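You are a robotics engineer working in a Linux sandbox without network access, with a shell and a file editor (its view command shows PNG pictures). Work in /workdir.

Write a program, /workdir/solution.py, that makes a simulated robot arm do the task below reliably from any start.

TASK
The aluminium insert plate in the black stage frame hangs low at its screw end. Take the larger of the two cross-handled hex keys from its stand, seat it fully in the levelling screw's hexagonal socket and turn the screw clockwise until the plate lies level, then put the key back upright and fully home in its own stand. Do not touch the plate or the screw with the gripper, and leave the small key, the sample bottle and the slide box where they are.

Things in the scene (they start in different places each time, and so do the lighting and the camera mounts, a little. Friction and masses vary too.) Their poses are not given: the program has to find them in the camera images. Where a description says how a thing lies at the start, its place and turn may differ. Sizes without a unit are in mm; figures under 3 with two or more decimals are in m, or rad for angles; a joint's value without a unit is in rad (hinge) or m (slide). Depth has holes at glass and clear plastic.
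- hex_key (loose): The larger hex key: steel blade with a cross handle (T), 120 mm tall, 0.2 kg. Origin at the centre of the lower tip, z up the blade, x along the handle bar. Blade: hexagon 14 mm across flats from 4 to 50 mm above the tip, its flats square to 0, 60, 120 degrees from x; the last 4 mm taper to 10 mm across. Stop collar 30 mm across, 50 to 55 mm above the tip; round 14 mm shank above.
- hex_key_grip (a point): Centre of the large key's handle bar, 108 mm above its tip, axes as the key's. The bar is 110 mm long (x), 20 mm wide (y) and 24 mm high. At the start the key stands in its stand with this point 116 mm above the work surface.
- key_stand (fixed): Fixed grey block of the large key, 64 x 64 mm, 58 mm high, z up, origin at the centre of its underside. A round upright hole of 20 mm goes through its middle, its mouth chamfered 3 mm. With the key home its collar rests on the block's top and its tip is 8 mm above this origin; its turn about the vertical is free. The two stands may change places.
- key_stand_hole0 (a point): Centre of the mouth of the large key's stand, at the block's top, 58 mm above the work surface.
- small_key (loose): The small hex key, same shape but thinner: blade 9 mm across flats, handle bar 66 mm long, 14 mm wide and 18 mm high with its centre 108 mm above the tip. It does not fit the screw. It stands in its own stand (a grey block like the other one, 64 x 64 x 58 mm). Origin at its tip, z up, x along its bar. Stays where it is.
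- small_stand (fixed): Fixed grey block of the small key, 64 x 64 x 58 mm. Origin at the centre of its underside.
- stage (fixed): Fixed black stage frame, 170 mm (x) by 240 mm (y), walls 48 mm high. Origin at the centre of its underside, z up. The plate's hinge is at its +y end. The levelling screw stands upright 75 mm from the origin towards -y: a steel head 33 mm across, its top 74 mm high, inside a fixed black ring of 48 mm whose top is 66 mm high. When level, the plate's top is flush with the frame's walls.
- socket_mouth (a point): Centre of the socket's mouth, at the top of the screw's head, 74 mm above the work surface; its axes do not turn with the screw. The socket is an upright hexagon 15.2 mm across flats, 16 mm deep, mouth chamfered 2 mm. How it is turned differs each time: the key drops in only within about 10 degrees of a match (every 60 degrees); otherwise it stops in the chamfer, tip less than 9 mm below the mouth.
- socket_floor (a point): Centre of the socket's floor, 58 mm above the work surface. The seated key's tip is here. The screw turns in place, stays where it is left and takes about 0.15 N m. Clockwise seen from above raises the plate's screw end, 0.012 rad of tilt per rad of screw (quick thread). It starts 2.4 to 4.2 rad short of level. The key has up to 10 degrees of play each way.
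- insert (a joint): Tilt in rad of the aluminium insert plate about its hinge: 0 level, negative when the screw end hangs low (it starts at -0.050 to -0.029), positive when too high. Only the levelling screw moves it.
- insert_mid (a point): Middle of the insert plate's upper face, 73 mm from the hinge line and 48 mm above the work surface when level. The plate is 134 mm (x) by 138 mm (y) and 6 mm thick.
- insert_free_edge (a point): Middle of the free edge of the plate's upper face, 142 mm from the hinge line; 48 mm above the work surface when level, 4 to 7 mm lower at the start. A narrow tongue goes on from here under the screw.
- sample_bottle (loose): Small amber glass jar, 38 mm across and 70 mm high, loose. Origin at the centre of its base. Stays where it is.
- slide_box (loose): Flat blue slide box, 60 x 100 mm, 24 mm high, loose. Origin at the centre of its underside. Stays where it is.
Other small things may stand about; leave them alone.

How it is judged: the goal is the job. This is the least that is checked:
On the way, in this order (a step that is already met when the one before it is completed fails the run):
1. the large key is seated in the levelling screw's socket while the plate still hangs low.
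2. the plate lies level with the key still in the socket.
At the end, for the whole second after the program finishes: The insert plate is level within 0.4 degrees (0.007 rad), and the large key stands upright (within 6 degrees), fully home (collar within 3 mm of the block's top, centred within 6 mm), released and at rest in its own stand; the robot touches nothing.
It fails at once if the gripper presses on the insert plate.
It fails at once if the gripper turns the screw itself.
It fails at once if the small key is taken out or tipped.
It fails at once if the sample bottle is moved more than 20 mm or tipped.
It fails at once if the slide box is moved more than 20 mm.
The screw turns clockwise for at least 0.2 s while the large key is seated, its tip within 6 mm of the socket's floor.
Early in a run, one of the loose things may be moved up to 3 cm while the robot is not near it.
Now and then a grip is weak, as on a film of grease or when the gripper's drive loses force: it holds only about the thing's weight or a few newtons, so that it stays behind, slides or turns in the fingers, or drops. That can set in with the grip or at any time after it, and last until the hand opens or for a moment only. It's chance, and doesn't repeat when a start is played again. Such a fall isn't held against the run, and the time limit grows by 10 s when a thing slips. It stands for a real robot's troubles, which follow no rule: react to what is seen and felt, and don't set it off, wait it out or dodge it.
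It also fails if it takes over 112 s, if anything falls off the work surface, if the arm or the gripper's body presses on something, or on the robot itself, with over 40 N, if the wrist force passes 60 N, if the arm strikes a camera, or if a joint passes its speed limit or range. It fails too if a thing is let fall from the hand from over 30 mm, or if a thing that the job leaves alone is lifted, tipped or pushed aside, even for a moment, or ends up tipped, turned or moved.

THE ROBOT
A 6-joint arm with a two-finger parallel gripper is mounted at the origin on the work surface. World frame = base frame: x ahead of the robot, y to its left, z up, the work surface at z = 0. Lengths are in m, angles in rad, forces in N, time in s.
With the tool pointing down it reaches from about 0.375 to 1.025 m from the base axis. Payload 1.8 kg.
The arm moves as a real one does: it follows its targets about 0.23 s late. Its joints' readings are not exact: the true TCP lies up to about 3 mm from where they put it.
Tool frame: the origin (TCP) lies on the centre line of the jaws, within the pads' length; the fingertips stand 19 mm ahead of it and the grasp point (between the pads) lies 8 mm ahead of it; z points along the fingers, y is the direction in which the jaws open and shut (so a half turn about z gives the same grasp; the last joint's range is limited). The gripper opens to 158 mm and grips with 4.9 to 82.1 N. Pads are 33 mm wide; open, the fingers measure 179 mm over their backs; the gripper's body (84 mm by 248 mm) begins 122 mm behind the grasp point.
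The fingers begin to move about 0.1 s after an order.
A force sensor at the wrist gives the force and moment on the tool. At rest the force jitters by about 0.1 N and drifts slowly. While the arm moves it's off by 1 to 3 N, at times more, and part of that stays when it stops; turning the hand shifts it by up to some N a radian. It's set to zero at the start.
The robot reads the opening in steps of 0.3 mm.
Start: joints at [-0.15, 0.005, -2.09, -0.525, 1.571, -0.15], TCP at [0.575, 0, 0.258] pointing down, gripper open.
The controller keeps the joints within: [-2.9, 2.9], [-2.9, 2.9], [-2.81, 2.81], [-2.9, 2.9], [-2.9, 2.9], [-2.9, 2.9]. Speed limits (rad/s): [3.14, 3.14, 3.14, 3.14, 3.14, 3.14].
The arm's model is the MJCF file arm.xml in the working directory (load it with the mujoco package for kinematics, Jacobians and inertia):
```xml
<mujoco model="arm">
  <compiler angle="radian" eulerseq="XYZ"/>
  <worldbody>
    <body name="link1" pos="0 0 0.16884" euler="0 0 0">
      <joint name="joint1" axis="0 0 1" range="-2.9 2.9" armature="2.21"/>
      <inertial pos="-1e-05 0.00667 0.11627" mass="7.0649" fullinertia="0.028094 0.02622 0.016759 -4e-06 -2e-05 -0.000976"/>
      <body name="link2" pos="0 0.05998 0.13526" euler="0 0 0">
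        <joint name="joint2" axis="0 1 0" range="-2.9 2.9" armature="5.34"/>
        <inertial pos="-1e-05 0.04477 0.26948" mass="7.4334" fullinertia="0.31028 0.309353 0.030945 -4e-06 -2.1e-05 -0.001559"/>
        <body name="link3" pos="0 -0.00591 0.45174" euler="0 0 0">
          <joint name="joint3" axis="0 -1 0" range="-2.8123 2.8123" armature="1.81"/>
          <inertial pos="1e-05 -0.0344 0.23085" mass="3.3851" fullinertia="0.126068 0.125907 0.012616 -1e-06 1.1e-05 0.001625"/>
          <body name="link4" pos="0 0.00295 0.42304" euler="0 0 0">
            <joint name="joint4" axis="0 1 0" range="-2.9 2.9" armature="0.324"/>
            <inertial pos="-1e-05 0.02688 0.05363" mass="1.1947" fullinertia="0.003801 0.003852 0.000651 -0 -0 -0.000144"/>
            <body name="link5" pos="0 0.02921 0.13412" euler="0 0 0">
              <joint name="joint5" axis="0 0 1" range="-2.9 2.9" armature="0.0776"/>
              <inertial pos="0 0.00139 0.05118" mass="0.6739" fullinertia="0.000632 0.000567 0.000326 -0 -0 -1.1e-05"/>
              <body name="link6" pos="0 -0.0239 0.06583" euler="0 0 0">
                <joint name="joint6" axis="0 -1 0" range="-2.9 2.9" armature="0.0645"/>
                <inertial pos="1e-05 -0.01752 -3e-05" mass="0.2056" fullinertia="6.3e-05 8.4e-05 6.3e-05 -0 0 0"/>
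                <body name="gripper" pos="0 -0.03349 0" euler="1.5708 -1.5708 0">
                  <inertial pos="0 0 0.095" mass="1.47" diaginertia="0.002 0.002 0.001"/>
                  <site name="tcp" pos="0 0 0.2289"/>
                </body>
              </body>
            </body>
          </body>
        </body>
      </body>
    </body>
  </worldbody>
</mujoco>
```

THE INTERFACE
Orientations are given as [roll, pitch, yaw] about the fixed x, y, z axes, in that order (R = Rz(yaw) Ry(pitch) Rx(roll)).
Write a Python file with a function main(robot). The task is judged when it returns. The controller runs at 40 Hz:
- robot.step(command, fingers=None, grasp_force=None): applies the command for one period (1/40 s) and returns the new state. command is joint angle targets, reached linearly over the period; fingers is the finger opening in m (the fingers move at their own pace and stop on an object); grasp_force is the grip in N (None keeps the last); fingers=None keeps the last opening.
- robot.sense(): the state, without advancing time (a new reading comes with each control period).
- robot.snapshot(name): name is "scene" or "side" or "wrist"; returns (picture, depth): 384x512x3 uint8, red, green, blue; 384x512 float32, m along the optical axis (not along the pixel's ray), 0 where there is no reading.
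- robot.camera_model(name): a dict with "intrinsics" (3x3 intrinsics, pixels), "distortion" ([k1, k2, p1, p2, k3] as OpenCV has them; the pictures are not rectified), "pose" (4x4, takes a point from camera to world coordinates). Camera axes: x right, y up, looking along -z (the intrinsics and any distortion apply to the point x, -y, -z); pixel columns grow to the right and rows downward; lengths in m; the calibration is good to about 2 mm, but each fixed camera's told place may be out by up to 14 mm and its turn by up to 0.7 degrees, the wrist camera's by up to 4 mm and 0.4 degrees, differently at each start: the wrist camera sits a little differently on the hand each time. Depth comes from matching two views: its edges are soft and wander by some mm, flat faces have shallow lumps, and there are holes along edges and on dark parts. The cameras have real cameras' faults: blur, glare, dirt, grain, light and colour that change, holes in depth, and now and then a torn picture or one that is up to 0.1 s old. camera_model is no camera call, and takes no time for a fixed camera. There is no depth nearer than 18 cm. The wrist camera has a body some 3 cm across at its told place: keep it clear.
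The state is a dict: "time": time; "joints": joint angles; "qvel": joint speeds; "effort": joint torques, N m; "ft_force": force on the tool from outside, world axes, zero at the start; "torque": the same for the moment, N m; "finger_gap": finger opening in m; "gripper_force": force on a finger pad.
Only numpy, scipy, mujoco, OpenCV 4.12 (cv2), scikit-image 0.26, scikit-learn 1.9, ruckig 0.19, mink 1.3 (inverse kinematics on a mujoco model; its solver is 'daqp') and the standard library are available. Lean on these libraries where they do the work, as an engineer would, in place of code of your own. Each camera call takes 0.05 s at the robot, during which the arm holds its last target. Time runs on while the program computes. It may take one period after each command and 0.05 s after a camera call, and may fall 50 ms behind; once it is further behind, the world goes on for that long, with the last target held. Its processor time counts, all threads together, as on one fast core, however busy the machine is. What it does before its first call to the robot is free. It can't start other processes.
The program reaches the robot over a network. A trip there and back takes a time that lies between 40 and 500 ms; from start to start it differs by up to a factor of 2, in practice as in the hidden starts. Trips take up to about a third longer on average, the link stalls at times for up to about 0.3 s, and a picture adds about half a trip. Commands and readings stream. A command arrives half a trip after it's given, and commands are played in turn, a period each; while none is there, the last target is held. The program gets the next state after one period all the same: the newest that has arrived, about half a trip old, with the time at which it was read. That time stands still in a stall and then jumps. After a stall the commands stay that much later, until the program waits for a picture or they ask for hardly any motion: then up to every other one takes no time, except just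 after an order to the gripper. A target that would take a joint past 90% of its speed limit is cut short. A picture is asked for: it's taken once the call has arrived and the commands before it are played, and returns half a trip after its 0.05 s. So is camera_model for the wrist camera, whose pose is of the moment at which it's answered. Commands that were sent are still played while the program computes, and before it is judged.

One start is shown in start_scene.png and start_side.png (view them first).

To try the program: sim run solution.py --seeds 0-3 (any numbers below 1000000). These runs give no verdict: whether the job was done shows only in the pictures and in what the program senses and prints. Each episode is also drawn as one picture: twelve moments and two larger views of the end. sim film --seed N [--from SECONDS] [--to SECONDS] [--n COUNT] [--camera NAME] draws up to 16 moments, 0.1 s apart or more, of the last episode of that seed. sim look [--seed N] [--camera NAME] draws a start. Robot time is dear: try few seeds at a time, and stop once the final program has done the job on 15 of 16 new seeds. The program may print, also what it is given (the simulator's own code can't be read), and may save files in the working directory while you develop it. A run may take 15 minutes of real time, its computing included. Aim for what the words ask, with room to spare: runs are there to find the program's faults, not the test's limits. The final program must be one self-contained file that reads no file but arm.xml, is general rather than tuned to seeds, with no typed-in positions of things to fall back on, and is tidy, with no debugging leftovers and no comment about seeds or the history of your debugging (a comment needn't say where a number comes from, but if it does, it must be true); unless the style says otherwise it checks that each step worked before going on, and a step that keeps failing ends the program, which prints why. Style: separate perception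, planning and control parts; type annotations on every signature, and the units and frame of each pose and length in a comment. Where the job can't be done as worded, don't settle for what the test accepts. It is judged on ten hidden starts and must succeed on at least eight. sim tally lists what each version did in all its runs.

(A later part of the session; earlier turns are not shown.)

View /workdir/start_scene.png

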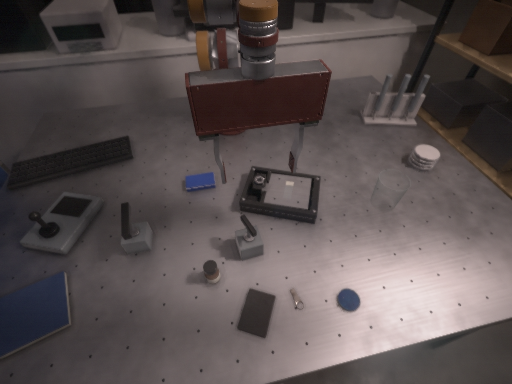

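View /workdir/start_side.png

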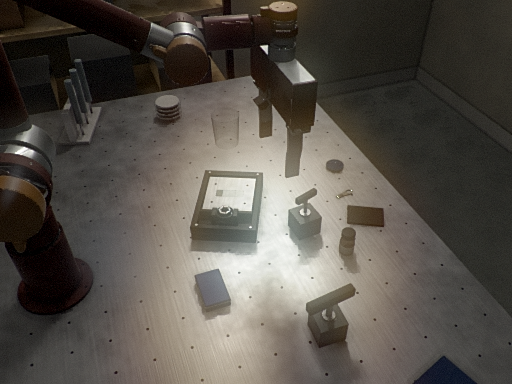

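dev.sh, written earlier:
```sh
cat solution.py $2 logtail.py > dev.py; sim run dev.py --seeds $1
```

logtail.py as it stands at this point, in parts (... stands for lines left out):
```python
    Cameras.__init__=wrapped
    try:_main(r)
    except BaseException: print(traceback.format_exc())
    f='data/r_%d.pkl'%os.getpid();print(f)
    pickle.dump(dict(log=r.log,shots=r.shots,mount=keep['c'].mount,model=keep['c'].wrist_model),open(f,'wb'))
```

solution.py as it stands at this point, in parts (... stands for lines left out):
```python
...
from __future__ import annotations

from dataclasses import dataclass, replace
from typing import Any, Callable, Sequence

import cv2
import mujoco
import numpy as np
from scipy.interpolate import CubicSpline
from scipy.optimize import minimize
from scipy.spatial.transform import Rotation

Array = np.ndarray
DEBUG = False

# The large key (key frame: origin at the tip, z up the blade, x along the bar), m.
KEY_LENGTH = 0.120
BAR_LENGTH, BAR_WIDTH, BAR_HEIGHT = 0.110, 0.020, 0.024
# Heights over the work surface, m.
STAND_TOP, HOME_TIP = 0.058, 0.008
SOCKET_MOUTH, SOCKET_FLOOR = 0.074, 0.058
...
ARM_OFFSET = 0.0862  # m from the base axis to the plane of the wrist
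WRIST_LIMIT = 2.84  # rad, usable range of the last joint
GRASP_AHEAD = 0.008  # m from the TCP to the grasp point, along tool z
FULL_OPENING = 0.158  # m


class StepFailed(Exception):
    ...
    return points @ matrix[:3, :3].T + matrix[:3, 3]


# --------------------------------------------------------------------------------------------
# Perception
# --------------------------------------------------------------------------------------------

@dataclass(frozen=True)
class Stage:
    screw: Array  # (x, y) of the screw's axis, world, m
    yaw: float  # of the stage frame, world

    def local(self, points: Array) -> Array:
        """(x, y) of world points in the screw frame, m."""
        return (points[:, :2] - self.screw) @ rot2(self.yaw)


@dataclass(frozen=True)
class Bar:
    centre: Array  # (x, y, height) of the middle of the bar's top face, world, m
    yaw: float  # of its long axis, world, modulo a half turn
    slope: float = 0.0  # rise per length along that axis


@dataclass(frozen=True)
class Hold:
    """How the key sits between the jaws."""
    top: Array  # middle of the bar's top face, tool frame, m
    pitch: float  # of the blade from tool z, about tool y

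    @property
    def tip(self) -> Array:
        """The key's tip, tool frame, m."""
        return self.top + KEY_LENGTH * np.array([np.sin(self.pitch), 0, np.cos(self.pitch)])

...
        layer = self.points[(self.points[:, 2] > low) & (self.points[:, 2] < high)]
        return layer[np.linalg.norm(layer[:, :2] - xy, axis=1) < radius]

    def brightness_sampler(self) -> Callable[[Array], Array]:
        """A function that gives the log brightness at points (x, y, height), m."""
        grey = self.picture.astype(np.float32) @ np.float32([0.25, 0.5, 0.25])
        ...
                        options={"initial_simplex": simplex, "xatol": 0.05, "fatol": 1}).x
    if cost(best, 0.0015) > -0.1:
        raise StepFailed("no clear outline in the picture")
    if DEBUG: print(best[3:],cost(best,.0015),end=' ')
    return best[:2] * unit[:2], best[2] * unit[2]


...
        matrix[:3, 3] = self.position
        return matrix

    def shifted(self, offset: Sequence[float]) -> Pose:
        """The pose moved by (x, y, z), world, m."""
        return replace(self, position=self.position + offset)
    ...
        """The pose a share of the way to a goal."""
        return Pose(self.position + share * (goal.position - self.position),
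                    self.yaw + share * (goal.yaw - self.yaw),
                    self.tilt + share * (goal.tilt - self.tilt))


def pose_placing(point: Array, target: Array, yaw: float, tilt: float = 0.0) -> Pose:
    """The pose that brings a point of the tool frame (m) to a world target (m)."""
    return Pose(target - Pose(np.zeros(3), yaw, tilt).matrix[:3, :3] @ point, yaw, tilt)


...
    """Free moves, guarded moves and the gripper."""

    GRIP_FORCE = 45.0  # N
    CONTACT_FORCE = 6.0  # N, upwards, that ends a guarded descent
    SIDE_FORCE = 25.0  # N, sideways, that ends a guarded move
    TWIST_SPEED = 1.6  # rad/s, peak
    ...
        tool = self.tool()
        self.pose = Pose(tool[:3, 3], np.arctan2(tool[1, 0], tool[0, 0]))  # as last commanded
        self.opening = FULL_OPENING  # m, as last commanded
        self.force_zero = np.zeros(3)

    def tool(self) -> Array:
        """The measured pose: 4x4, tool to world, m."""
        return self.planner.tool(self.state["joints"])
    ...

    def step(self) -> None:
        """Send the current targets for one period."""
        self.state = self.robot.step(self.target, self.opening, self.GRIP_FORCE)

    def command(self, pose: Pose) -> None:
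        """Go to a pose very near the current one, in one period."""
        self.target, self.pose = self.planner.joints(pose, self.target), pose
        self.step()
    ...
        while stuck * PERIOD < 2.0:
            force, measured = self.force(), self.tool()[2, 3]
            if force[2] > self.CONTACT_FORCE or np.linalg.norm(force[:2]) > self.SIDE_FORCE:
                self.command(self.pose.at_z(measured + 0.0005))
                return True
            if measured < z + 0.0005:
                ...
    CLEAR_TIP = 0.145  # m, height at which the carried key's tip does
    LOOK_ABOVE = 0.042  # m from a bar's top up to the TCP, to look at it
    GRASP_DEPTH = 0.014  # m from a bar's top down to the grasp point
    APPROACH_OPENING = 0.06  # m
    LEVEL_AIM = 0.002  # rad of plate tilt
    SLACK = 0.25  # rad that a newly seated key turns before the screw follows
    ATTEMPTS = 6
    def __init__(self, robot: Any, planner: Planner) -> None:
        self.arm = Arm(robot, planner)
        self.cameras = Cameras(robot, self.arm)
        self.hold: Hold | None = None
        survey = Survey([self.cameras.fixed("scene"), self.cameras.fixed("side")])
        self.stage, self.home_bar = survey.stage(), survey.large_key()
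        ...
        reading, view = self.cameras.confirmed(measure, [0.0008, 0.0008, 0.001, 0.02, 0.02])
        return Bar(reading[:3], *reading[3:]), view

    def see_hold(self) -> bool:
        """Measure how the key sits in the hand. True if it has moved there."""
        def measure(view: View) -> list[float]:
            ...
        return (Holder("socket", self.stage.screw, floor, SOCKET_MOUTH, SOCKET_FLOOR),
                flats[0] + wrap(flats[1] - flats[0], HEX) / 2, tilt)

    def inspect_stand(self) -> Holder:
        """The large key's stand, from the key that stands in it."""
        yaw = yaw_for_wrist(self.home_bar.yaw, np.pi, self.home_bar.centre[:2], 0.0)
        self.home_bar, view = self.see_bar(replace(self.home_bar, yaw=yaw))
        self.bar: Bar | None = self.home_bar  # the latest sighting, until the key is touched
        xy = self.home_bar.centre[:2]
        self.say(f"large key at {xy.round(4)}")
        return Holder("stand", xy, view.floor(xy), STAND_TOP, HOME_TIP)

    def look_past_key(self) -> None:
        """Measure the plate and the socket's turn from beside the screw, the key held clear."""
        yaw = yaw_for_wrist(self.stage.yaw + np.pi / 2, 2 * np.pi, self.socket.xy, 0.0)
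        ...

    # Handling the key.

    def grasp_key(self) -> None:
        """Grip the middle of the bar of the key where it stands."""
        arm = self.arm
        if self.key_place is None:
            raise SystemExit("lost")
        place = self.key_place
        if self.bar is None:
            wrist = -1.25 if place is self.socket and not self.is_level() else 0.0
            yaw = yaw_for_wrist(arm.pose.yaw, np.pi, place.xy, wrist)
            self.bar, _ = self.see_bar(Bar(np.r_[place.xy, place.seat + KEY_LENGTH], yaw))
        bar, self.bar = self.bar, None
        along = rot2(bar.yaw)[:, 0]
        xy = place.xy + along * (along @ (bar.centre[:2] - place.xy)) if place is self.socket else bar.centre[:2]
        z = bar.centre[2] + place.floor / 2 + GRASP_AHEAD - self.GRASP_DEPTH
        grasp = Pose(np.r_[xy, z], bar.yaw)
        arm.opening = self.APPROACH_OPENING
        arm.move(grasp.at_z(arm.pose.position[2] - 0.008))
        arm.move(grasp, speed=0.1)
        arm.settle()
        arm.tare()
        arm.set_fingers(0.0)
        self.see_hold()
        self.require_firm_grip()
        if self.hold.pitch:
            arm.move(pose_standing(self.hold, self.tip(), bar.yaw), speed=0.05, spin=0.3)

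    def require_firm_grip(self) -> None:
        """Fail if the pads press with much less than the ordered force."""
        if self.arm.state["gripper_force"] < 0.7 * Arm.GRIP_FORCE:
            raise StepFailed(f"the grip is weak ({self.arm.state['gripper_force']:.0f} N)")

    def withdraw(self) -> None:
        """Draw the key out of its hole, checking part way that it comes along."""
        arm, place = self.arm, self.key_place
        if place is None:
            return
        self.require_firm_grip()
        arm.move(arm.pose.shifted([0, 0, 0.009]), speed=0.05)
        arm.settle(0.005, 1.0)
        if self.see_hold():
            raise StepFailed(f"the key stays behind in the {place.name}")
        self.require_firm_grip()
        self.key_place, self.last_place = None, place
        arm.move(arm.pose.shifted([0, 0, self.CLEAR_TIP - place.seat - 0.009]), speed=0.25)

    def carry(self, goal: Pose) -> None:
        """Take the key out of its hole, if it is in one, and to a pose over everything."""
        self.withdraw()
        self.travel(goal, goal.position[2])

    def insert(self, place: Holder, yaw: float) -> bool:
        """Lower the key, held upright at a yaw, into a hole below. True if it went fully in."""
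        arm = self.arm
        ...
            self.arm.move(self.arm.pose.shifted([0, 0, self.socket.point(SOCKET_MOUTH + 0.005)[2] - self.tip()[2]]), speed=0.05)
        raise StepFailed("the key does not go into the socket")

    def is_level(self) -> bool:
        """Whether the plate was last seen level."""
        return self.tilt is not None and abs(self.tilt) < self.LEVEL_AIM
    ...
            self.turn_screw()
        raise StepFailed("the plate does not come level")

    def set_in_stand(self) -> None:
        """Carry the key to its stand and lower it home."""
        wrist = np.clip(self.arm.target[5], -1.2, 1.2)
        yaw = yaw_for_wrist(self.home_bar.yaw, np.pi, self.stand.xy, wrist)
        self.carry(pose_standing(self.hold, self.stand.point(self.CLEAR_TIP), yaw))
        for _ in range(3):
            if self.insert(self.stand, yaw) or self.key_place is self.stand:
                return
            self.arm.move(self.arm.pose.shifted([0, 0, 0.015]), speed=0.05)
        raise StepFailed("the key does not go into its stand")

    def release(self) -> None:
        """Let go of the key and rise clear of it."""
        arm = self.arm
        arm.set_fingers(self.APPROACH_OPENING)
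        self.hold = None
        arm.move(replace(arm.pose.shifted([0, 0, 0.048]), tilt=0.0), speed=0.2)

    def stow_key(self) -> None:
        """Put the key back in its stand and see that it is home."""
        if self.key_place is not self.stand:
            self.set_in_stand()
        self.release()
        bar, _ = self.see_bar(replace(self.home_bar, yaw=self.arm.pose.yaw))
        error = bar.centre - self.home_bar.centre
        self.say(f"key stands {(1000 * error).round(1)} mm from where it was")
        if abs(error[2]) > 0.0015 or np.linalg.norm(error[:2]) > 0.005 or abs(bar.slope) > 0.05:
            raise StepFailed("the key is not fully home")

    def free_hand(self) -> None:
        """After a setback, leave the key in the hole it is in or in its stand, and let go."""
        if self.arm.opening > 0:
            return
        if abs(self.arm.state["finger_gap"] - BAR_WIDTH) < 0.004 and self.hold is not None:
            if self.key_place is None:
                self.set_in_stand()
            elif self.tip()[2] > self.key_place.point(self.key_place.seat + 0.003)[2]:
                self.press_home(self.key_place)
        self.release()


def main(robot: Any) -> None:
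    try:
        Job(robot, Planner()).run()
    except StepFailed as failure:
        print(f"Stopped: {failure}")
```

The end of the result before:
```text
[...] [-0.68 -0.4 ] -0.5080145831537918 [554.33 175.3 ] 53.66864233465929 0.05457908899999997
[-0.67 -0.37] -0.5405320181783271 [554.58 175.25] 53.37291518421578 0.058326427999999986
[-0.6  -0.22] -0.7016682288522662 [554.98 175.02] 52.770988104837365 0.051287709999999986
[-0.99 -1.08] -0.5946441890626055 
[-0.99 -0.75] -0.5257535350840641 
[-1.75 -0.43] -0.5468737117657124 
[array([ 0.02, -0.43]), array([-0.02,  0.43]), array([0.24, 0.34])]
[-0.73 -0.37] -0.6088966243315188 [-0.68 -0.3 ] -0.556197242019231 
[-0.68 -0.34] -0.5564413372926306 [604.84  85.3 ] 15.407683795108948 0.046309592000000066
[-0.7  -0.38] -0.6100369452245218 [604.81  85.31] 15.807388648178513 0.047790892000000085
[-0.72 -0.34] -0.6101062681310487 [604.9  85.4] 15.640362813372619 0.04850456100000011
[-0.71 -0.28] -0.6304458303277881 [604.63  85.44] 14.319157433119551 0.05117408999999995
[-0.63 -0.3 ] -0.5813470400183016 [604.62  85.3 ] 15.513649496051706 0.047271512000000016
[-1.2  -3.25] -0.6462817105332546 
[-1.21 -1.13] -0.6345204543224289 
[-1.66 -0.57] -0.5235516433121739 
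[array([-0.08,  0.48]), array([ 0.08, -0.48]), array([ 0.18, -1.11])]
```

```bash
cd /workdir; cat > edit3.py <<'E'
s=open('solution.py').read()
def rep(a,b,new):
    global s
    i=s.index(a);j=s.index(b,i) if b else len(s);s=s[:i]+new+s[j:]
def sub(a,b):
    global s
    assert a in s,a
    s=s.replace(a,b)
sub("DEBUG = False\n","");sub("    if DEBUG: print(best[3:],cost(best,.0015),end=' ')\n","")
sub("import minimize","import least_squares, minimize")
sub("from typing import Any, Callable, Sequence","from itertools import product\nfrom typing import Any, Callable, Sequence")
sub('''# Heights over''','''BAR_CENTRE = np.array([0, 0, 0.108])
KEY_RODS = ((0.0, 0.050, 0.0075), (0.050, 0.055, 0.015), (0.055, 0.100, 0.007))  # z0, z1, radius
# Heights over''')
sub('''    def brightness_sampler''','''    def solid_points(self) -> Array:
        """The points (x, y, height), m, below the hand and away from the depth's soft edges."""
        window = np.ones((3, 3), np.uint8)
        nearest = cv2.erode(np.where(self.depth > 0, self.depth, np.float32(np.inf)), window)
        smooth = (cv2.dilate(self.depth, window) - nearest < 0.008)[self.depth > 0]
        return self.points[smooth & (self.points[:, 2] < 0.145)]

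    def brightness_sampler''')
rep('    def band(','    def match','''    def cell_of(self, points: Array) -> tuple[Array, Array]:
        """Rows and columns of the cells under world points (m); the border takes those outside."""
        index = np.round((points[:, :2] - self.CORNER) / self.CELL).astype(int)
        return tuple(np.clip(index, 0, np.array(self.SHAPE) - 1).T)

    def band(self, low: float, high: float) -> Array:
        """Per cell, the share of the views that see something between two heights (m)."""
        share = np.zeros(self.SHAPE, np.float32)
        for view in self.views:
            inside = view.points[(view.points[:, 2] > low) & (view.points[:, 2] < high)]
            share[self.cell_of(inside)] += 1 / len(self.views)
        return share

    def new_points(self, points: Array, stand: Holder) -> Array:
        """The points (x, y, height), m, that rise over what the survey saw besides the key."""
        relief = np.zeros(self.SHAPE, np.float32)
        for view in self.views:
            seen = view.points[view.points[:, 2] < 0.14]
            np.maximum.at(relief, self.cell_of(seen), seen[:, 2])
        relief = cv2.dilate(cv2.medianBlur(relief, 3), np.ones((5, 5), np.uint8))
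        at_stand = np.linalg.norm(self.cells - stand.xy, axis=-1) < 0.07
        relief[at_stand] = np.minimum(relief[at_stand], STAND_TOP)
        return points[points[:, 2] > relief[self.cell_of(points)] + 0.004]

''')
sub('''# --------------------------------------------------------------------------------------------
# Planning''','''def key_distance(key: Array, points: Array) -> Array:
    """Signed distances (m) of points from the key's surface. key: 4x4, key to the points' frame."""
    local = (points - key[:3, 3]) @ key[:3, :3]
    radius = np.hypot(local[:, 0], local[:, 1])
    excesses = [np.abs(local - BAR_CENTRE) - np.array([BAR_LENGTH, BAR_WIDTH, BAR_HEIGHT]) / 2]
    excesses += [np.c_[radius - r, np.abs(local[:, 2] - (z0 + z1) / 2) - (z1 - z0) / 2]
                 for z0, z1, r in KEY_RODS]
    return np.min([np.linalg.norm(np.maximum(excess, 0), axis=1) + np.minimum(excess.max(axis=1), 0)
                   for excess in excesses], axis=0)


def fit_key(points: Array, eye: Array, start: Array, scale: float) -> tuple[Array, float]:
    """The key's pose (4x4, m) fitted to points seen from an eye, and the share of them it fits.

    scale: m, the distance beyond which a point counts as not on the key.
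    """
    points = points[::len(points) // 300 + 1]
    sight = (points - eye) / np.linalg.norm(points - eye, axis=1, keepdims=True)
    behind = points + 0.003 * sight  # lies inside the key, as only near faces are seen
    pivot = transform(start, 0.7 * BAR_CENTRE)

    def moved(change: Array) -> Array:
        motion = np.eye(4)
        motion[:3, :3] = Rotation.from_rotvec(change[3:] / 0.05).as_matrix()
        motion[:3, 3] = pivot + change[:3] - motion[:3, :3] @ pivot
        return motion @ start

    def residuals(change: Array) -> Array:
        on, inside = np.split(key_distance(moved(change), np.r_[points, behind]), 2)
        return np.r_[on, np.maximum(inside, 0)]

    key = moved(least_squares(residuals, np.zeros(6), loss="cauchy", f_scale=scale, x_scale=0.01,
                              max_nfev=15).x)
    fitted = (np.abs(key_distance(key, points)) < 0.003) & (key_distance(key, behind) < 0.002)
    return key, float(fitted.mean())


def refit_key(points: Array, eye: Array, key: Array) -> Array:
    """A rough key pose (4x4, m) refined on the points around it, which must show its whole shape."""
    for margin, scale in ((0.010, 0.002), (0.004, 0.001)):
        around = points[key_distance(key, points) < margin]
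        if len(around) < 200:
            raise StepFailed("the key is not where it was expected")
        key, share = fit_key(around, eye, key, scale)
    if share < 0.7:
        raise StepFailed("what is seen does not fit the key")
    return key


def find_loose_key(candidates: Array, eye: Array) -> Array:
    """The pose (4x4, key to (x, y, height), m) of the key, lying or standing, among points."""
    fits = []
    for _ in range(2):
        if len(candidates) < 150:
            break
        seed = candidates[largest_patch(candidates[:, :2])][:, :2].mean(axis=0)
        around = np.linalg.norm(candidates[:, :2] - seed, axis=1) < 0.10
        patch, candidates = candidates[around], candidates[~around]
        if len(patch) < 150:
            break
        for lean, yaw in [*product([np.pi / 2], np.arange(8) * np.pi / 4), (0, 0), (0, 1), (0, 2)]:
            start = np.eye(4)
            start[:3, :3] = Rotation.from_euler("xyz", [lean, 0, yaw]).as_matrix()
            seen_middle = [0, 0.008, 0.085] if lean else [0, 0, 0.115]  # key frame, m
            start[:3, 3] = patch.mean(axis=0) - start[:3, :3] @ seen_middle
            key, share = fit_key(patch, eye, start, 0.005)
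            on_key = patch[np.abs(key_distance(key, patch)) < 0.003]
            span = np.ptp(on_key @ key[:3, 0]) if len(on_key) else 0.0
            if share > 0.4 and span > 0.7 * BAR_LENGTH:
                fits.append((share, key))
    if not fits:
        raise StepFailed("the key is not in sight")
    return max(fits, key=lambda fit: fit[0])[1]


def locate_by_ends(view: View, tool: Array, guess: Hold) -> Hold:
    """The key held by the ends of its bar. tool: 4x4, tool to world, m."""
    key = np.eye(4)
    key[:3, :3] = Rotation.from_euler("zy", [np.pi / 2, guess.pitch + np.pi]).as_matrix()
    key[:3, 3] = guess.tip
    to_tool = np.linalg.inv(tool)
    points = transform(to_tool, view.world)
    points = points[(np.abs(points[:, 1]) < BAR_LENGTH / 2 - 0.008) & (points[:, 2] < 0.14)]
    key = refit_key(points, transform(to_tool, view.pose[:3, 3]), key)
    top = transform(key, np.array([0, 0, KEY_LENGTH]))
    return Hold(top * [1, 0, 1], np.arctan2(-key[0, 2], -key[2, 2]))


# --------------------------------------------------------------------------------------------
# Planning''')
rep('@dataclass(frozen=True)\nclass Pose','    def shifted','''@dataclass(frozen=True)
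class Pose:
    """A pose of the tool."""
    position: Array  # TCP, world, m
    yaw: float  # of tool x, world; not wrapped, so that it follows the last joint
    tilt: float = 0.0  # of tool z from straight down, about tool y
    roll: float = 0.0  # of tool y from level

    @property
    def matrix(self) -> Array:
        """4x4, tool to world, m."""
        turn = Rotation.from_euler("ZXY", [self.yaw, self.roll + np.pi, self.tilt])
        matrix = np.eye(4)
        matrix[:3, :3], matrix[:3, 3] = turn.as_matrix(), self.position
        return matrix

''')
sub("self.tilt + share * (goal.tilt - self.tilt))","self.tilt + share * (goal.tilt - self.tilt),\n                    self.roll + share * (goal.roll - self.roll))")
sub('''def pose_placing(point: Array, target: Array, yaw: float, tilt: float = 0.0) -> Pose:''','''def pose_placing(point: Array, target: Array, yaw: float, tilt: float, roll: float = 0.0) -> Pose:''')
sub("Pose(np.zeros(3), yaw, tilt).matrix[:3, :3] @ point, yaw, tilt)","Pose(np.zeros(3), yaw, tilt, roll).matrix[:3, :3] @ point, yaw, tilt, roll)")
rep('    def line(','# ------','''    def knots(self, start: Pose, goal: Pose, joints: Array) -> Array:
        """Joint angles at even steps along a straight move that starts at given joints."""
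        knots = [joints]
        for share in np.linspace(0, 1, 16)[1:]:
            knots.append(self.joints(start.towards(goal, share), knots[-1]))
        return np.array(knots)

    def line(self, start: Pose, goal: Pose, joints: Array, speed: float, spin: float) -> Array:
        """Joint targets, one per period, of a minimum-jerk move; peak speeds in m/s and rad/s."""
        knots = self.knots(start, goal, joints)
        shares = np.linspace(0, 1, len(knots))
        steepest = np.abs(np.diff(knots, axis=0)).max() / shares[1]
        distance = np.linalg.norm(goal.position - start.position)
        duration = max(0.4, 1.875 * distance / speed, 1.875 * steepest / spin)
        u = np.linspace(0, 1, int(duration / PERIOD) + 2)[1:]
        return CubicSpline(shares, knots)(u ** 3 * (10 - 15 * u + 6 * u ** 2))

    def can_follow(self, poses: Sequence[Pose], joints: Array) -> bool:
        """Whether straight moves through the poses keep the wrist high, unfolded and in range."""
        try:
            for start, goal in zip(poses, poses[1:]):
                for joints in self.knots(start, goal, joints):
                    self.tool(joints)
                    wrist = self.data.xpos[4:]  # the last links' origins, world, m
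                    if (wrist[:, 2].min() < 0.2 or np.hypot(*wrist[:, :2].T).min() < 0.19
                            or not 0.3 < joints[4] < 2.8 or not -1.7 < joints[3] < 1.2
                            or joints[2] > -0.4):
                        return False
        except StepFailed:
            return False
        return True


def hand_is_clear(pose: Pose, obstacles: Array) -> bool:
    """Whether the hand, opened for the bar's ends, is clear of world points (m), above it too."""
    finger = END_OPENING / 2
    boxes = (((-0.021, BAR_LENGTH / 2 - 0.002, -0.03), (0.021, finger + 0.016, 0.023)),  # tool frame
             ((-0.024, BAR_LENGTH / 2 - 0.002, -0.115), (0.024, finger + 0.028, -0.03)),  # at |y|, m
             ((-0.054, 0.0, -0.24), (0.054, 0.136, -0.102)),
             ((0.04, 0.0, -0.24), (0.10, 0.035, -0.175)))  # the wrist camera
    hits = np.zeros(len(obstacles), bool)
    for rise in np.arange(0, 0.12, 0.02):
        local = transform(np.linalg.inv(pose.shifted([0, 0, rise]).matrix), obstacles)
        local[:, 1] = np.abs(local[:, 1])
        for low, high in boxes:
            hits |= ((local > low) & (local < high)).all(axis=1)
    return hits.sum() < 3


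def plan_rescue(planner: Planner, start: Pose, joints: Array, key: Array, stand: Holder,
                obstacles: Array) -> tuple[Pose, Hold, float]:
    """A grasp on the ends of a fallen key's bar, its hold, and the yaw to stand the key up with.

    The hand takes part of the key's lean when it grasps and the rest when it stands it up.
    key: 4x4, key to world, m. obstacles: world points, m.
    """
    centre = transform(key, BAR_CENTRE)
    near_key, near_stand = (obstacles[np.linalg.norm(obstacles[:, :2] - xy, axis=1) < 0.3]
                            for xy in (centre[:2], stand.xy))
    near_stand = near_stand[near_stand[:, 2] > 0.04]
    for pitch, side in product(np.radians([0, 50, 60, 40, 25, 70, 80]), (1, -1)):
        jaws, blade = side * key[:3, 0], -key[:3, 2]
        yaw, roll = np.arctan2(jaws[0], -jaws[1]), -np.arcsin(jaws[2])
        yaw = yaw_for_wrist(yaw, 2 * np.pi, centre[:2], 0.0)
        forward, _, down = blade @ Pose(centre, yaw, 0.0, roll).matrix[:3, :3]
        lean = np.arctan2(forward, down)
        pitch = np.copysign(pitch, lean)
        if abs(lean - pitch) > np.radians(55) or abs(roll) > np.radians(50):
            continue
        held_points = [np.array([0, 0, GRASP_AHEAD + shallow]) for shallow in (0, 0.004, 0.007, 0.01)]
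        grasps = ((point, pose_placing(point + [0.3 * (point[2] - GRASP_AHEAD) * np.sin(pitch - lean), 0, 0], centre, yaw, lean - pitch, roll)) for point in held_points)
        grasp = next((grasp for _, grasp in grasps if hand_is_clear(grasp, near_key)), None)
        if grasp is None:
            continue
        top = transform(np.linalg.inv(grasp.matrix) @ key, np.array([0, 0, KEY_LENGTH]))
        hold = Hold(top, pitch)
        for wrist in sorted(np.arange(-2.4, 2.5, 0.4), key=lambda w: abs(wrist_angle(centre[:2], yaw) - w)):
            place = pose_standing(hold, stand.point(stand.seat), wrist_angle(stand.xy, wrist))
            path = [start, grasp.at_z(RESCUE_Z), grasp, grasp.at_z(RESCUE_Z), place.at_z(RESCUE_Z), place,
                    place.shifted([0, 0, 0.06]), Pose(place.position + [0, 0, 0.06], place.yaw)]
            if hand_is_clear(place, near_stand) and planner.can_follow(path, joints):
                return grasp, hold, place.yaw
    raise StepFailed("the fallen key cannot be grasped where it lies")


''')
sub('''FULL_OPENING = 0.158  # m
''','''FULL_OPENING, END_OPENING, SIDE_OPENING = 0.158, 0.128, 0.06  # m: to look, for the bar's ends, sides
RESCUE_Z = 0.28  # m, world z of the TCP at which a key held at any angle clears everything
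''')
sub('''        self.force_zero = np.zeros(3)
''','''        self.force_zero = np.zeros(3)
        self.last_pressed = self.target  # the joints when the pads last pressed on something
''')
sub('''self.opening, self.GRIP_FORCE)
''','''self.opening, self.GRIP_FORCE)
        if self.state["gripper_force"] > 1 and self.state["finger_gap"] > 0.01:
            self.last_pressed = self.state["joints"]
''')
sub("measured + 0.0005))","measured + 0.001))");sub("CONTACT_FORCE = 6.0","CONTACT_FORCE = 7.0")
sub("    APPROACH_OPENING = 0.06  # m\n","");sub("self.APPROACH_OPENING","SIDE_OPENING")
rep('        self.hold: Hold | None = None','    def say','''        self.survey = Survey([self.cameras.fixed("scene"), self.cameras.fixed("side")])
        self.stage, self.home_bar = self.survey.stage(), self.survey.large_key()
        self.socket_yaw: float | None  # of a normal to its flats; None once it may have turned
        self.tilt: float | None  # of the plate; None once it may have changed
        self.socket, self.socket_yaw, self.tilt = self.inspect_stage()
        self.stand, self.stand_view = self.inspect_stand()
        self.bar: Bar | None = self.home_bar  # the last sighting, if untouched since
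        self.key_place: Holder | None = self.stand  # the hole the key is known to be in
        self.hold: Hold | None = None
        self.held_width = BAR_WIDTH  # m, of the key between the jaws
        self.stand_yaw = self.home_bar.yaw  # of the tool putting the key into the stand

    def run(self) -> None:
        """Do the job, setting the key down and taking it afresh whenever a step fails."""
        for _ in range(self.ATTEMPTS):
            try:
                self.free_hand()
                if self.key_place is None:
                    self.rescue_key()
                if not self.is_level() or self.key_place is not self.stand:
                    self.grasp_key()
                    self.level_plate()
                    self.set_in_stand()
                    self.release()
                self.check_home()
                self.say("done: the plate is level and the key is home")
                return
            except StepFailed as failure:
                self.say(f"setback: {failure}")
        raise StepFailed("too many setbacks")

''')
rep('    def see_hold','    def tip','''    def grips_key(self) -> bool:
        """Whether the jaws are shut on something as wide as the key."""
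        return self.arm.opening == 0 and abs(self.arm.state["finger_gap"] - self.held_width) < 0.005

    def see_hold(self) -> None:
        """Measure how the key sits in the hand."""
        def measure(view: View) -> list[float]:
            if self.held_width == BAR_WIDTH:
                hold = locate_in_hand(view, self.arm.tool())
            else:
                hold = locate_by_ends(view, self.arm.tool(), self.hold)
            return [*hold.top, hold.pitch]
        self.require_key()
        known = [] if self.hold is None else [np.r_[self.hold.top, self.hold.pitch]]
        reading, _ = self.cameras.confirmed(measure, [0.002, 0.002, 0.001, 0.015], known)
        self.require_key()
        hold = Hold(reading[:3], reading[3])
        if self.hold is not None and np.linalg.norm(hold.tip - self.hold.tip) > 0.002:
            self.say(f"the key's tip has moved {(1000 * (hold.tip - self.hold.tip)).round(1)} mm in the hand")
        self.hold = hold

    def require_key(self) -> None:
        """Fail if the jaws do not hold the key."""
        if not self.grips_key():
            raise StepFailed("the key is not between the jaws")

''')
sub("def inspect_stand(self) -> Holder:","def inspect_stand(self) -> tuple[Holder, View]:")
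sub("from the key that stands in it.","from the key that stands in it, and the view used.")
sub("        self.bar: Bar | None = self.home_bar  # the latest sighting, until the key is touched\n","")
sub("STAND_TOP, HOME_TIP)\n\n","STAND_TOP, HOME_TIP), view\n\n")
rep('    def grasp_key','    def require_firm','''    def grasp_key(self) -> None:
        """Grip the middle of the bar of the key that stands in a hole."""
        arm, place, bar = self.arm, self.key_place, self.bar
        if bar is None:
            wrist = -1.25 if place is self.socket and not self.is_level() else 0.0
            bar = self.see_standing_key(wrist)
        along = rot2(bar.yaw)[:, 0]
        xy = bar.centre[:2]
        if place is self.socket:  # the key may lean there; closing the jaws rights it sideways
            xy = place.xy + along * (along @ (xy - place.xy))
        # The floor's offset is an error of the arm or of the camera: split the difference.
        z = bar.centre[2] + place.floor / 2 + GRASP_AHEAD - self.GRASP_DEPTH
        grasp = Pose(np.r_[xy, z], bar.yaw)
        arm.opening, self.held_width, self.bar = SIDE_OPENING, BAR_WIDTH, None
        self.stand_yaw = self.home_bar.yaw
        arm.move(grasp.at_z(arm.pose.position[2] - 0.008))
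        arm.move(grasp, speed=0.1)
        arm.settle()
        arm.tare()
        arm.set_fingers(0.0)
        self.require_firm_grip()
        self.see_hold()
        if self.hold.pitch:
            arm.move(pose_standing(self.hold, self.tip(), bar.yaw), speed=0.05, spin=0.3)

    def see_standing_key(self, wrist: float) -> Bar:
        """The bar of the key in its hole, seen with the last joint near an angle."""
        place, self.key_place = self.key_place, None
        yaw = self.arm.pose.yaw + (0.0 if self.held_width == BAR_WIDTH else np.pi / 2)
        yaw = yaw_for_wrist(yaw, np.pi, place.xy, wrist)
        bar, _ = self.see_bar(Bar(np.r_[place.xy, place.seat + KEY_LENGTH], yaw))
        self.key_place = place
        return bar

''')
rep('    def withdraw','    def carry','''    def withdraw(self) -> None:
        """Draw the key out of its hole, checking part way that it comes along."""
        arm, place, before = self.arm, self.key_place, self.hold
        if place is None:
            return
        self.require_firm_grip()
        arm.move(arm.pose.shifted([0, 0, 0.009]), speed=0.05)
        arm.settle(0.005, 1.0)
        self.see_hold()
        if abs(self.hold.top[2] - before.top[2]) > 0.002:
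            raise StepFailed(f"the key stays behind in the {place.name}")
        self.require_firm_grip()
        self.key_place = None
        arm.move(arm.pose.shifted([0, 0, self.CLEAR_TIP - place.seat - 0.009]), speed=0.25)

''')
rep('    def insert','    def is_level','''    def shortfall(self, place: Holder) -> float:
        """How far the held key's tip is above its seat in a hole, m."""
        return self.tip()[2] - place.point(place.seat)[2]

    def approach(self, place: Holder, yaw: float) -> None:
        """Bring the key down, upright at a yaw, to rest just over a hole's mouth."""
        self.see_hold()
        self.arm.move(pose_standing(self.hold, place.point(place.mouth + 0.005), yaw), speed=0.2)
        self.arm.settle(0.001)
        self.require_key()
        self.arm.tare()

    def press_home(self, place: Holder) -> bool:
        """Lower the key to its seat, or until it is felt to stop. True if it is then fully in."""
        arm = self.arm
        arm.descend(arm.tool()[2, 3] - self.shortfall(place) - 0.0012)
        self.see_hold()
        short = self.shortfall(place)
        self.say(f"the key is {1000 * short:.1f} mm from its seat in the {place.name} F {self.arm.force().round(1)} {self.arm.state['gripper_force']:.0f}")
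        if short < 0.004:
            self.key_place = place
        return short < 0.002

    def ease_sideways(self) -> None:
        """Shift the tool the way a hole's chamfer pushes the key."""
        push = self.arm.force()[:2]
        shift = push / max(np.linalg.norm(push), 4.0) * 0.0012
        self.arm.move(self.arm.pose.shifted([*shift, 0]))

    def seat_key(self) -> None:
        """Bring the key to the socket and seat it, trying other turns if it stops in the chamfer."""
        if self.socket_yaw is None:
            self.look_past_key()
        yaw = plan_seating_yaw(self.stage, self.socket_yaw, self.SLACK - self.tilt / TILT_PER_TURN)
        self.carry(pose_standing(self.hold, self.socket.point(self.CLEAR_TIP), yaw))
        self.approach(self.socket, yaw)
        self.socket_yaw = None
        for turn in (0.05, 0.25, 0.3, 0.3):
            before = self.hold
            if self.press_home(self.socket):
                return
            if np.linalg.norm(self.hold.tip - before.tip) > 0.003:
                if self.socket.contains(self.tip()) and self.shortfall(self.socket) < 0.010:
                    self.key_place = self.socket
                raise StepFailed("the key slides in the hand as it is pressed in")
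            self.ease_sideways()
            self.arm.twist(turn, transform(self.arm.pose.matrix, self.hold.tip)[:2])
        raise StepFailed("the key does not go into the socket")

''')
rep('    def set_in_stand','def main','''    def set_in_stand(self) -> None:
        """Carry the key to its stand and lower it home."""
        arm, stand, yaw = self.arm, self.stand, self.stand_yaw
        if self.held_width == BAR_WIDTH:
            yaw = yaw_for_wrist(yaw, np.pi, stand.xy, np.clip(arm.target[5], -1.2, 1.2))
        self.carry(pose_standing(self.hold, stand.point(self.CLEAR_TIP), yaw))
        self.approach(stand, yaw)
        seat_z = arm.tool()[2, 3] - self.shortfall(stand)
        for _ in range(3):
            if not arm.descend(seat_z + stand.mouth - stand.seat - 0.009, lead=0.005):
                break
            self.ease_sideways()
        else:
            raise StepFailed("the key does not go into its stand")
        self.require_key()
        self.key_place = stand
        arm.move(arm.pose.at_z(seat_z + 0.004), speed=0.08)
        self.press_home(stand)

    def release(self) -> None:
        """Open the jaws and rise clear of the key."""
        arm = self.arm
        arm.set_fingers(SIDE_OPENING if self.held_width == BAR_WIDTH else END_OPENING)
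        self.hold = None
        arm.move(arm.pose.shifted([0, 0, 0.048 + 0.012 * abs(np.sin(arm.pose.tilt))]), speed=0.2)
        if arm.pose.tilt or arm.pose.roll:
            arm.move(Pose(np.r_[arm.pose.position[:2], max(arm.pose.position[2], self.CLEAR_Z)], arm.pose.yaw), spin=1.2)

    def check_home(self) -> None:
        """See that the key stands upright and fully home."""
        bar = self.see_standing_key(np.clip(self.arm.target[5], -1.2, 1.2))
        error = bar.centre - self.home_bar.centre
        self.say(f"the key stands {(1000 * error).round(1)} mm from where it was found")
        if abs(error[2]) > 0.002 or np.linalg.norm(error[:2]) > 0.0055 or abs(bar.slope) > 0.06:
            self.grasp_key()
            self.set_in_stand()
            raise StepFailed("the key was not fully home")

    # Recovery.

    def free_hand(self) -> None:
        """If the jaws are shut, leave the key in the hole it is in, or in its stand, and let go."""
        if self.arm.opening > 0:
            return
        if self.grips_key() and self.hold is not None:
            if self.key_place is None:
                self.set_in_stand()
            elif self.shortfall(self.key_place) > 0.003:
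                self.press_home(self.key_place)
        self.release()

    def search_key(self) -> tuple[Array, list[View]]:
        """Look for the lost key, first where it left the hand.

        Returns its pose (4x4, key to (x, y, height), m) and the views taken, the nearest last.
        """
        arm, views = self.arm, []
        lost = arm.planner.tool(arm.last_pressed)[:2, 3]
        between = (self.stand.xy + self.socket.xy) / 2
        for xy, wrist in ((lost, 0.0), (between, 1.5), (self.stand.xy, -1.5), (self.socket.xy, -1.5)):
            self.travel(Pose(np.r_[xy, RESCUE_Z], wrist_angle(xy, wrist)), RESCUE_Z)
            arm.opening = FULL_OPENING
            arm.settle(0.002)
            try:
                views.append(self.cameras.wrist())
                new = self.survey.new_points(views[-1].solid_points(), self.stand)
                key = find_loose_key(new, transform(views[-1].levelling, views[-1].pose[:3, 3]))
                xy = transform(key, 0.7 * BAR_CENTRE)[:2]
                yaw = yaw_for_wrist(np.arctan2(key[1, 0], key[0, 0]) + np.pi / 2, np.pi, xy, 0.0)
                z = max(self.CLEAR_Z, transform(key, BAR_CENTRE)[2] + 0.07)
                self.travel(Pose(np.r_[xy, z], yaw), z)
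                arm.settle(0.001)
                views.append(self.cameras.wrist())
                points = views[-1].near(xy, 0.12, 0.005, z - 0.03)
                return refit_key(points, transform(views[-1].levelling, views[-1].pose[:3, 3]), key), views
            except StepFailed as failure:
                self.say(f"searching: {failure}")
        raise StepFailed("the key cannot be found")

    def rescue_key(self) -> None:
        """Find the lost key and, unless it stands in a hole, put it back into its stand."""
        arm = self.arm
        seen, views = self.search_key()
        floor = np.array([0, 0, views[-1].floor(seen[:2, 3])])
        key = seen.copy()
        key[:3, 3] += floor
        self.say(f"the key's tip is at {key[:3, 3].round(3)}, its axis along {key[:3, 2].round(2)}")
        for place in (self.stand, self.socket):
            if place.contains(key[:3, 3]) and seen[2, 3] < place.seat + 0.01 and key[2, 2] > 0.98:
                self.key_place, self.held_width = place, BAR_WIDTH
                return
        old = self.stand_view.solid_points()
        old = old[np.linalg.norm(old[:, :2] - self.stand.xy, axis=1) > BAR_LENGTH / 2 + 0.008]
        obstacles = np.concatenate([old, *(view.solid_points() for view in views)])[::3]
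        obstacles = obstacles[key_distance(seen, obstacles) > 0.007] + floor
        grasp, self.hold, self.stand_yaw = plan_rescue(arm.planner, arm.pose, arm.target, key,
                                                       self.stand, obstacles)
        self.say(f"plan {grasp} {self.hold} {self.stand_yaw}")
        arm.opening, self.held_width = END_OPENING, BAR_LENGTH
        arm.move(grasp.at_z(RESCUE_Z))
        arm.move(grasp.shifted([0, 0, 0.025]), speed=0.3)
        arm.settle(0.002)
        arm.tare()
        arm.descend(grasp.position[2], lead=0.006)
        arm.set_fingers(0.0)
        if not self.grips_key() or arm.state["gripper_force"] < 0.7 * Arm.GRIP_FORCE:
            self.release()
            raise StepFailed("no firm grip on the fallen key")
        arm.move(grasp.at_z(RESCUE_Z), speed=0.25)
        self.set_in_stand()
        self.release()


''')
open('solution.py','w').write(s)
E
python edit3.py; python -c "
from solution import *
p=Pose(np.zeros(3),.3,.5);print(p.matrix[:3,:3]-Rotation.from_euler('xyz',[np.pi,-.5,.3]).as_matrix());print(Pose(np.zeros(3),0,.5,.2).matrix.round(2));print(Rotation.from_euler('zy', [np.pi / 2, .5 + np.pi]).as_matrix().round(2))"
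cat > logtail.py <<'E'

_main=main
class _R:
    def __init__(s,r): s.r=r;s.log=[];s.shots=[]
    def step(s,c,f=None,g=None):
        st=s.r.step(c,f,g);s.log.append(dict(st,cmd=np.array(c),f=f));return st
    def sense(s): return s.r.sense()
    def camera_model(s,n): return s.r.camera_model(n)
    def snapshot(s,n):
        im,d=s.r.snapshot(n);s.shots.append(dict(n=n,im=im,d=d,s=s.r.sense(),m=s.r.camera_model(n) if n!='wrist' else None));return im,d
def main(robot):
    import pickle,os,traceback
    np.set_printoptions(precision=4,suppress=True,linewidth=200,legacy='1.25')
    r=_R(robot);keep={}
    init=Cameras.__init__
    def wrapped(self,*a): init(self,*a);keep['c']=self
    Cameras.__init__=wrapped
    try:_main(r)
    except Exception: print(traceback.format_exc())
    f='data/r_%d.pkl'%os.getpid();print(f)
    pickle.dump(dict(log=r.log,shots=r.shots[:42],mount=keep['c'].mount,model=keep['c'].wrist_model),open(f,'wb'))
E
rm data/r_*
cat > drop.py <<'E'

# dev only: open the hand part way through the first carry, to exercise the recovery
_carry=Job.carry;_done=[]
def carry(self,goal):
    if _done: return _carry(self,goal)
    _done.append(1);self.withdraw()
    share=np.random.default_rng(int(abs(self.stand.xy[0])*1e4)).uniform(.15,.6)
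    path=self.arm.planner.line(self.arm.pose,goal,self.arm.target,.4,2.3)
    for i,self.arm.target in enumerate(path):
        k=i-int(share*len(path))
        self.arm.opening=0.024 if 0<=k<14 else 0.0
        self.arm.step()
    self.arm.pose=goal
Job.carry=carry
E
bash dev.sh 22,27 | grep -v "printed\|drawn"; bash dev.sh 20,24,25 drop.py
```

```text
[[0.00000000e+00 5.55111512e-17 0.00000000e+00]
 [5.55111512e-17 0.00000000e+00 2.77555756e-17]
 [0.00000000e+00 2.77555756e-17 0.00000000e+00]]
[[ 0.88  0.    0.48  0.  ]
 [-0.1  -0.98  0.17  0.  ]
 [ 0.47 -0.2  -0.86  0.  ]
 [ 0.    0.    0.    1.  ]]
[[-0.    0.88 -0.48]
 [ 1.    0.    0.  ]
 [ 0.   -0.48 -0.88]]
seed 22: ran (52.22 s, 1.19 s of it while the program computed)
  peaks (forces smoothed over 0.04 s; joint_speed as a share of its limit): {'wrist_N': 8.89, 'joint_speed': 0.71}
     10.9 s  socket at [ 0.4251 -0.0083], plate tilt -0.0365
     15.7 s  large key at [ 0.5967 -0.0665]
     28.8 s  the key is -1.1 mm from its seat in the socket F [ 0.2 -0.5  0. ] 45
     33.5 s  plate tilt -0.0021 after a turn of 3.29 F [-3.8 -1.3  5.6]
     35.4 s  plate tilt 0.0007 after a turn of 0.17 F [-6.  -0.7  8.4]
     47.6 s  the key is -0.6 mm from its seat in the stand F [-1.8  0.5  7.6] 45
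     50.7 s  the key stands [ 0.5 -0.3 -0. ] mm from where it was found
     50.7 s  done: the plate is level and the key is home
    data/r_30194.pkl
seed 27: ran (49.0 s, 1.21 s of it while the program computed)
  peaks (forces smoothed over 0.04 s; joint_speed as a share of its limit): {'wrist_N': 16.78, 'joint_speed': 0.71}
      8.8 s  socket at [0.5409 0.0252], plate tilt -0.0504
     12.7 s  large key at [ 0.5807 -0.3378]
     26.2 s  the key is -0.5 mm from its seat in the socket F [-4.9  0.7  8.8] 45
     31.9 s  plate tilt -0.0021 after a turn of 4.45 F [-10.8   0.9  15.1]
     33.8 s  plate tilt -0.0003 after a turn of 0.17 F [-10.7   1.2  14.8]
     44.5 s  the key is 0.1 mm from its seat in the stand F [-1.3  1.   7.9] 45
     47.5 s  the key stands [ 1. -1.  0.] mm from where it was found
     47.5 s  done: the plate is level and the key is home
    data/r_30195.pkl
2 run
seed 20: ran (69.54 s, 13.96 s of it while the program computed)
  peaks (forces smoothed over 0.04 s; joint_speed as a share of its limit): {'wrist_N': 3.34, 'joint_speed': 0.71}
  printed:
     11.1 s  socket at [0.4423 0.1413], plate tilt -0.0480
     15.4 s  large key at [ 0.5529 -0.0944]
     26.0 s  setback: the key is not between the jaws
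     33.6 s  the key's tip is at [ 0.534 -0.009  0.018], its axis along [-0.86  0.5  -0.07]
     33.6 s  setback: the fallen key cannot be grasped where it lies
     41.7 s  the key's tip is at [ 0.535 -0.009  0.017], its axis along [-0.86  0.5  -0.07]
     41.7 s  setback: the fallen key cannot be grasped where it lies
     49.6 s  the key's tip is at [ 0.535 -0.009  0.017], its axis along [-0.86  0.5  -0.07]
     49.6 s  setback: the fallen key cannot be grasped where it lies
     57.8 s  the key's tip is at [ 0.535 -0.009  0.018], its axis along [-0.87  0.49 -0.07]
     57.8 s  setback: the fallen key cannot be grasped where it lies
     65.9 s  the key's tip is at [ 0.535 -0.009  0.018], its axis along [-0.86  0.5  -0.07]
     65.9 s  setback: the fallen key cannot be grasped where it lies
    Stopped: too many setbacks
    data/r_1048.pkl
seed 24: ran (68.12 s, 13.84 s of it while the program computed)
  peaks (forces smoothed over 0.04 s; joint_speed as a share of its limit): {'wrist_N': 3.83, 'joint_speed': 0.71}
  printed:
      9.9 s  socket at [0.5829 0.0344], plate tilt -0.0401
     14.1 s  large key at [ 0.5902 -0.349 ]
     22.9 s  setback: the key is not between the jaws
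     30.6 s  the key's tip is at [ 0.596 -0.256  0.016], its axis along [-0.03  1.   -0.07]
     30.6 s  setback: the fallen key cannot be grasped where it lies
     38.9 s  the key's tip is at [ 0.596 -0.256  0.017], its axis along [-0.02  1.   -0.07]
     38.9 s  setback: the fallen key cannot be grasped where it lies
     47.4 s  the key's tip is at [ 0.596 -0.256  0.016], its axis along [-0.04  1.   -0.07]
     47.4 s  setback: the fallen key cannot be grasped where it lies
     55.6 s  the key's tip is at [ 0.596 -0.255  0.017], its axis along [-0.04  1.   -0.07]
     55.6 s  setback: the fallen key cannot be grasped where it lies
     64.5 s  the key's tip is at [ 0.596 -0.255  0.017], its axis along [-0.04  1.   -0.07]
     64.5 s  setback: the fallen key cannot be grasped where it lies
    Stopped: too many setbacks
    data/r_1049.pkl
seed 25: ran (72.67 s, 17.08 s of it while the program computed)
  peaks (forces smoothed over 0.04 s; joint_speed as a share of its limit): {'wrist_N': 3.24, 'joint_speed': 0.71}
  printed:
     10.5 s  socket at [0.5154 0.0269], plate tilt -0.0404
     16.4 s  large key at [ 0.3639 -0.3854]
     25.4 s  setback: the key is not between the jaws
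     33.2 s  the key's tip is at [ 0.388 -0.311  0.007], its axis along [0.02 0.97 0.24]
     33.2 s  setback: the fallen key cannot be grasped where it lies
     41.9 s  the key's tip is at [ 0.388 -0.31   0.007], its axis along [0.01 0.97 0.24]
     41.9 s  setback: the fallen key cannot be grasped where it lies
     50.6 s  the key's tip is at [ 0.387 -0.31   0.007], its axis along [0.02 0.97 0.24]
     50.6 s  setback: the fallen key cannot be grasped where it lies
     59.5 s  the key's tip is at [ 0.388 -0.31   0.006], its axis along [0.01 0.97 0.25]
     59.5 s  setback: the fallen key cannot be grasped where it lies
     68.3 s  the key's tip is at [ 0.387 -0.31   0.007], its axis along [0.02 0.97 0.24]
     68.3 s  setback: the fallen key cannot be grasped where it lies
    Stopped: too many setbacks
    data/r_1051.pkl
seed 20 drawn, picture: /workdir/pics/film_32_20.png
seed 24 drawn, picture: /workdir/pics/film_32_24.png
seed 25 drawn, picture: /workdir/pics/film_32_25.png
3 run
```

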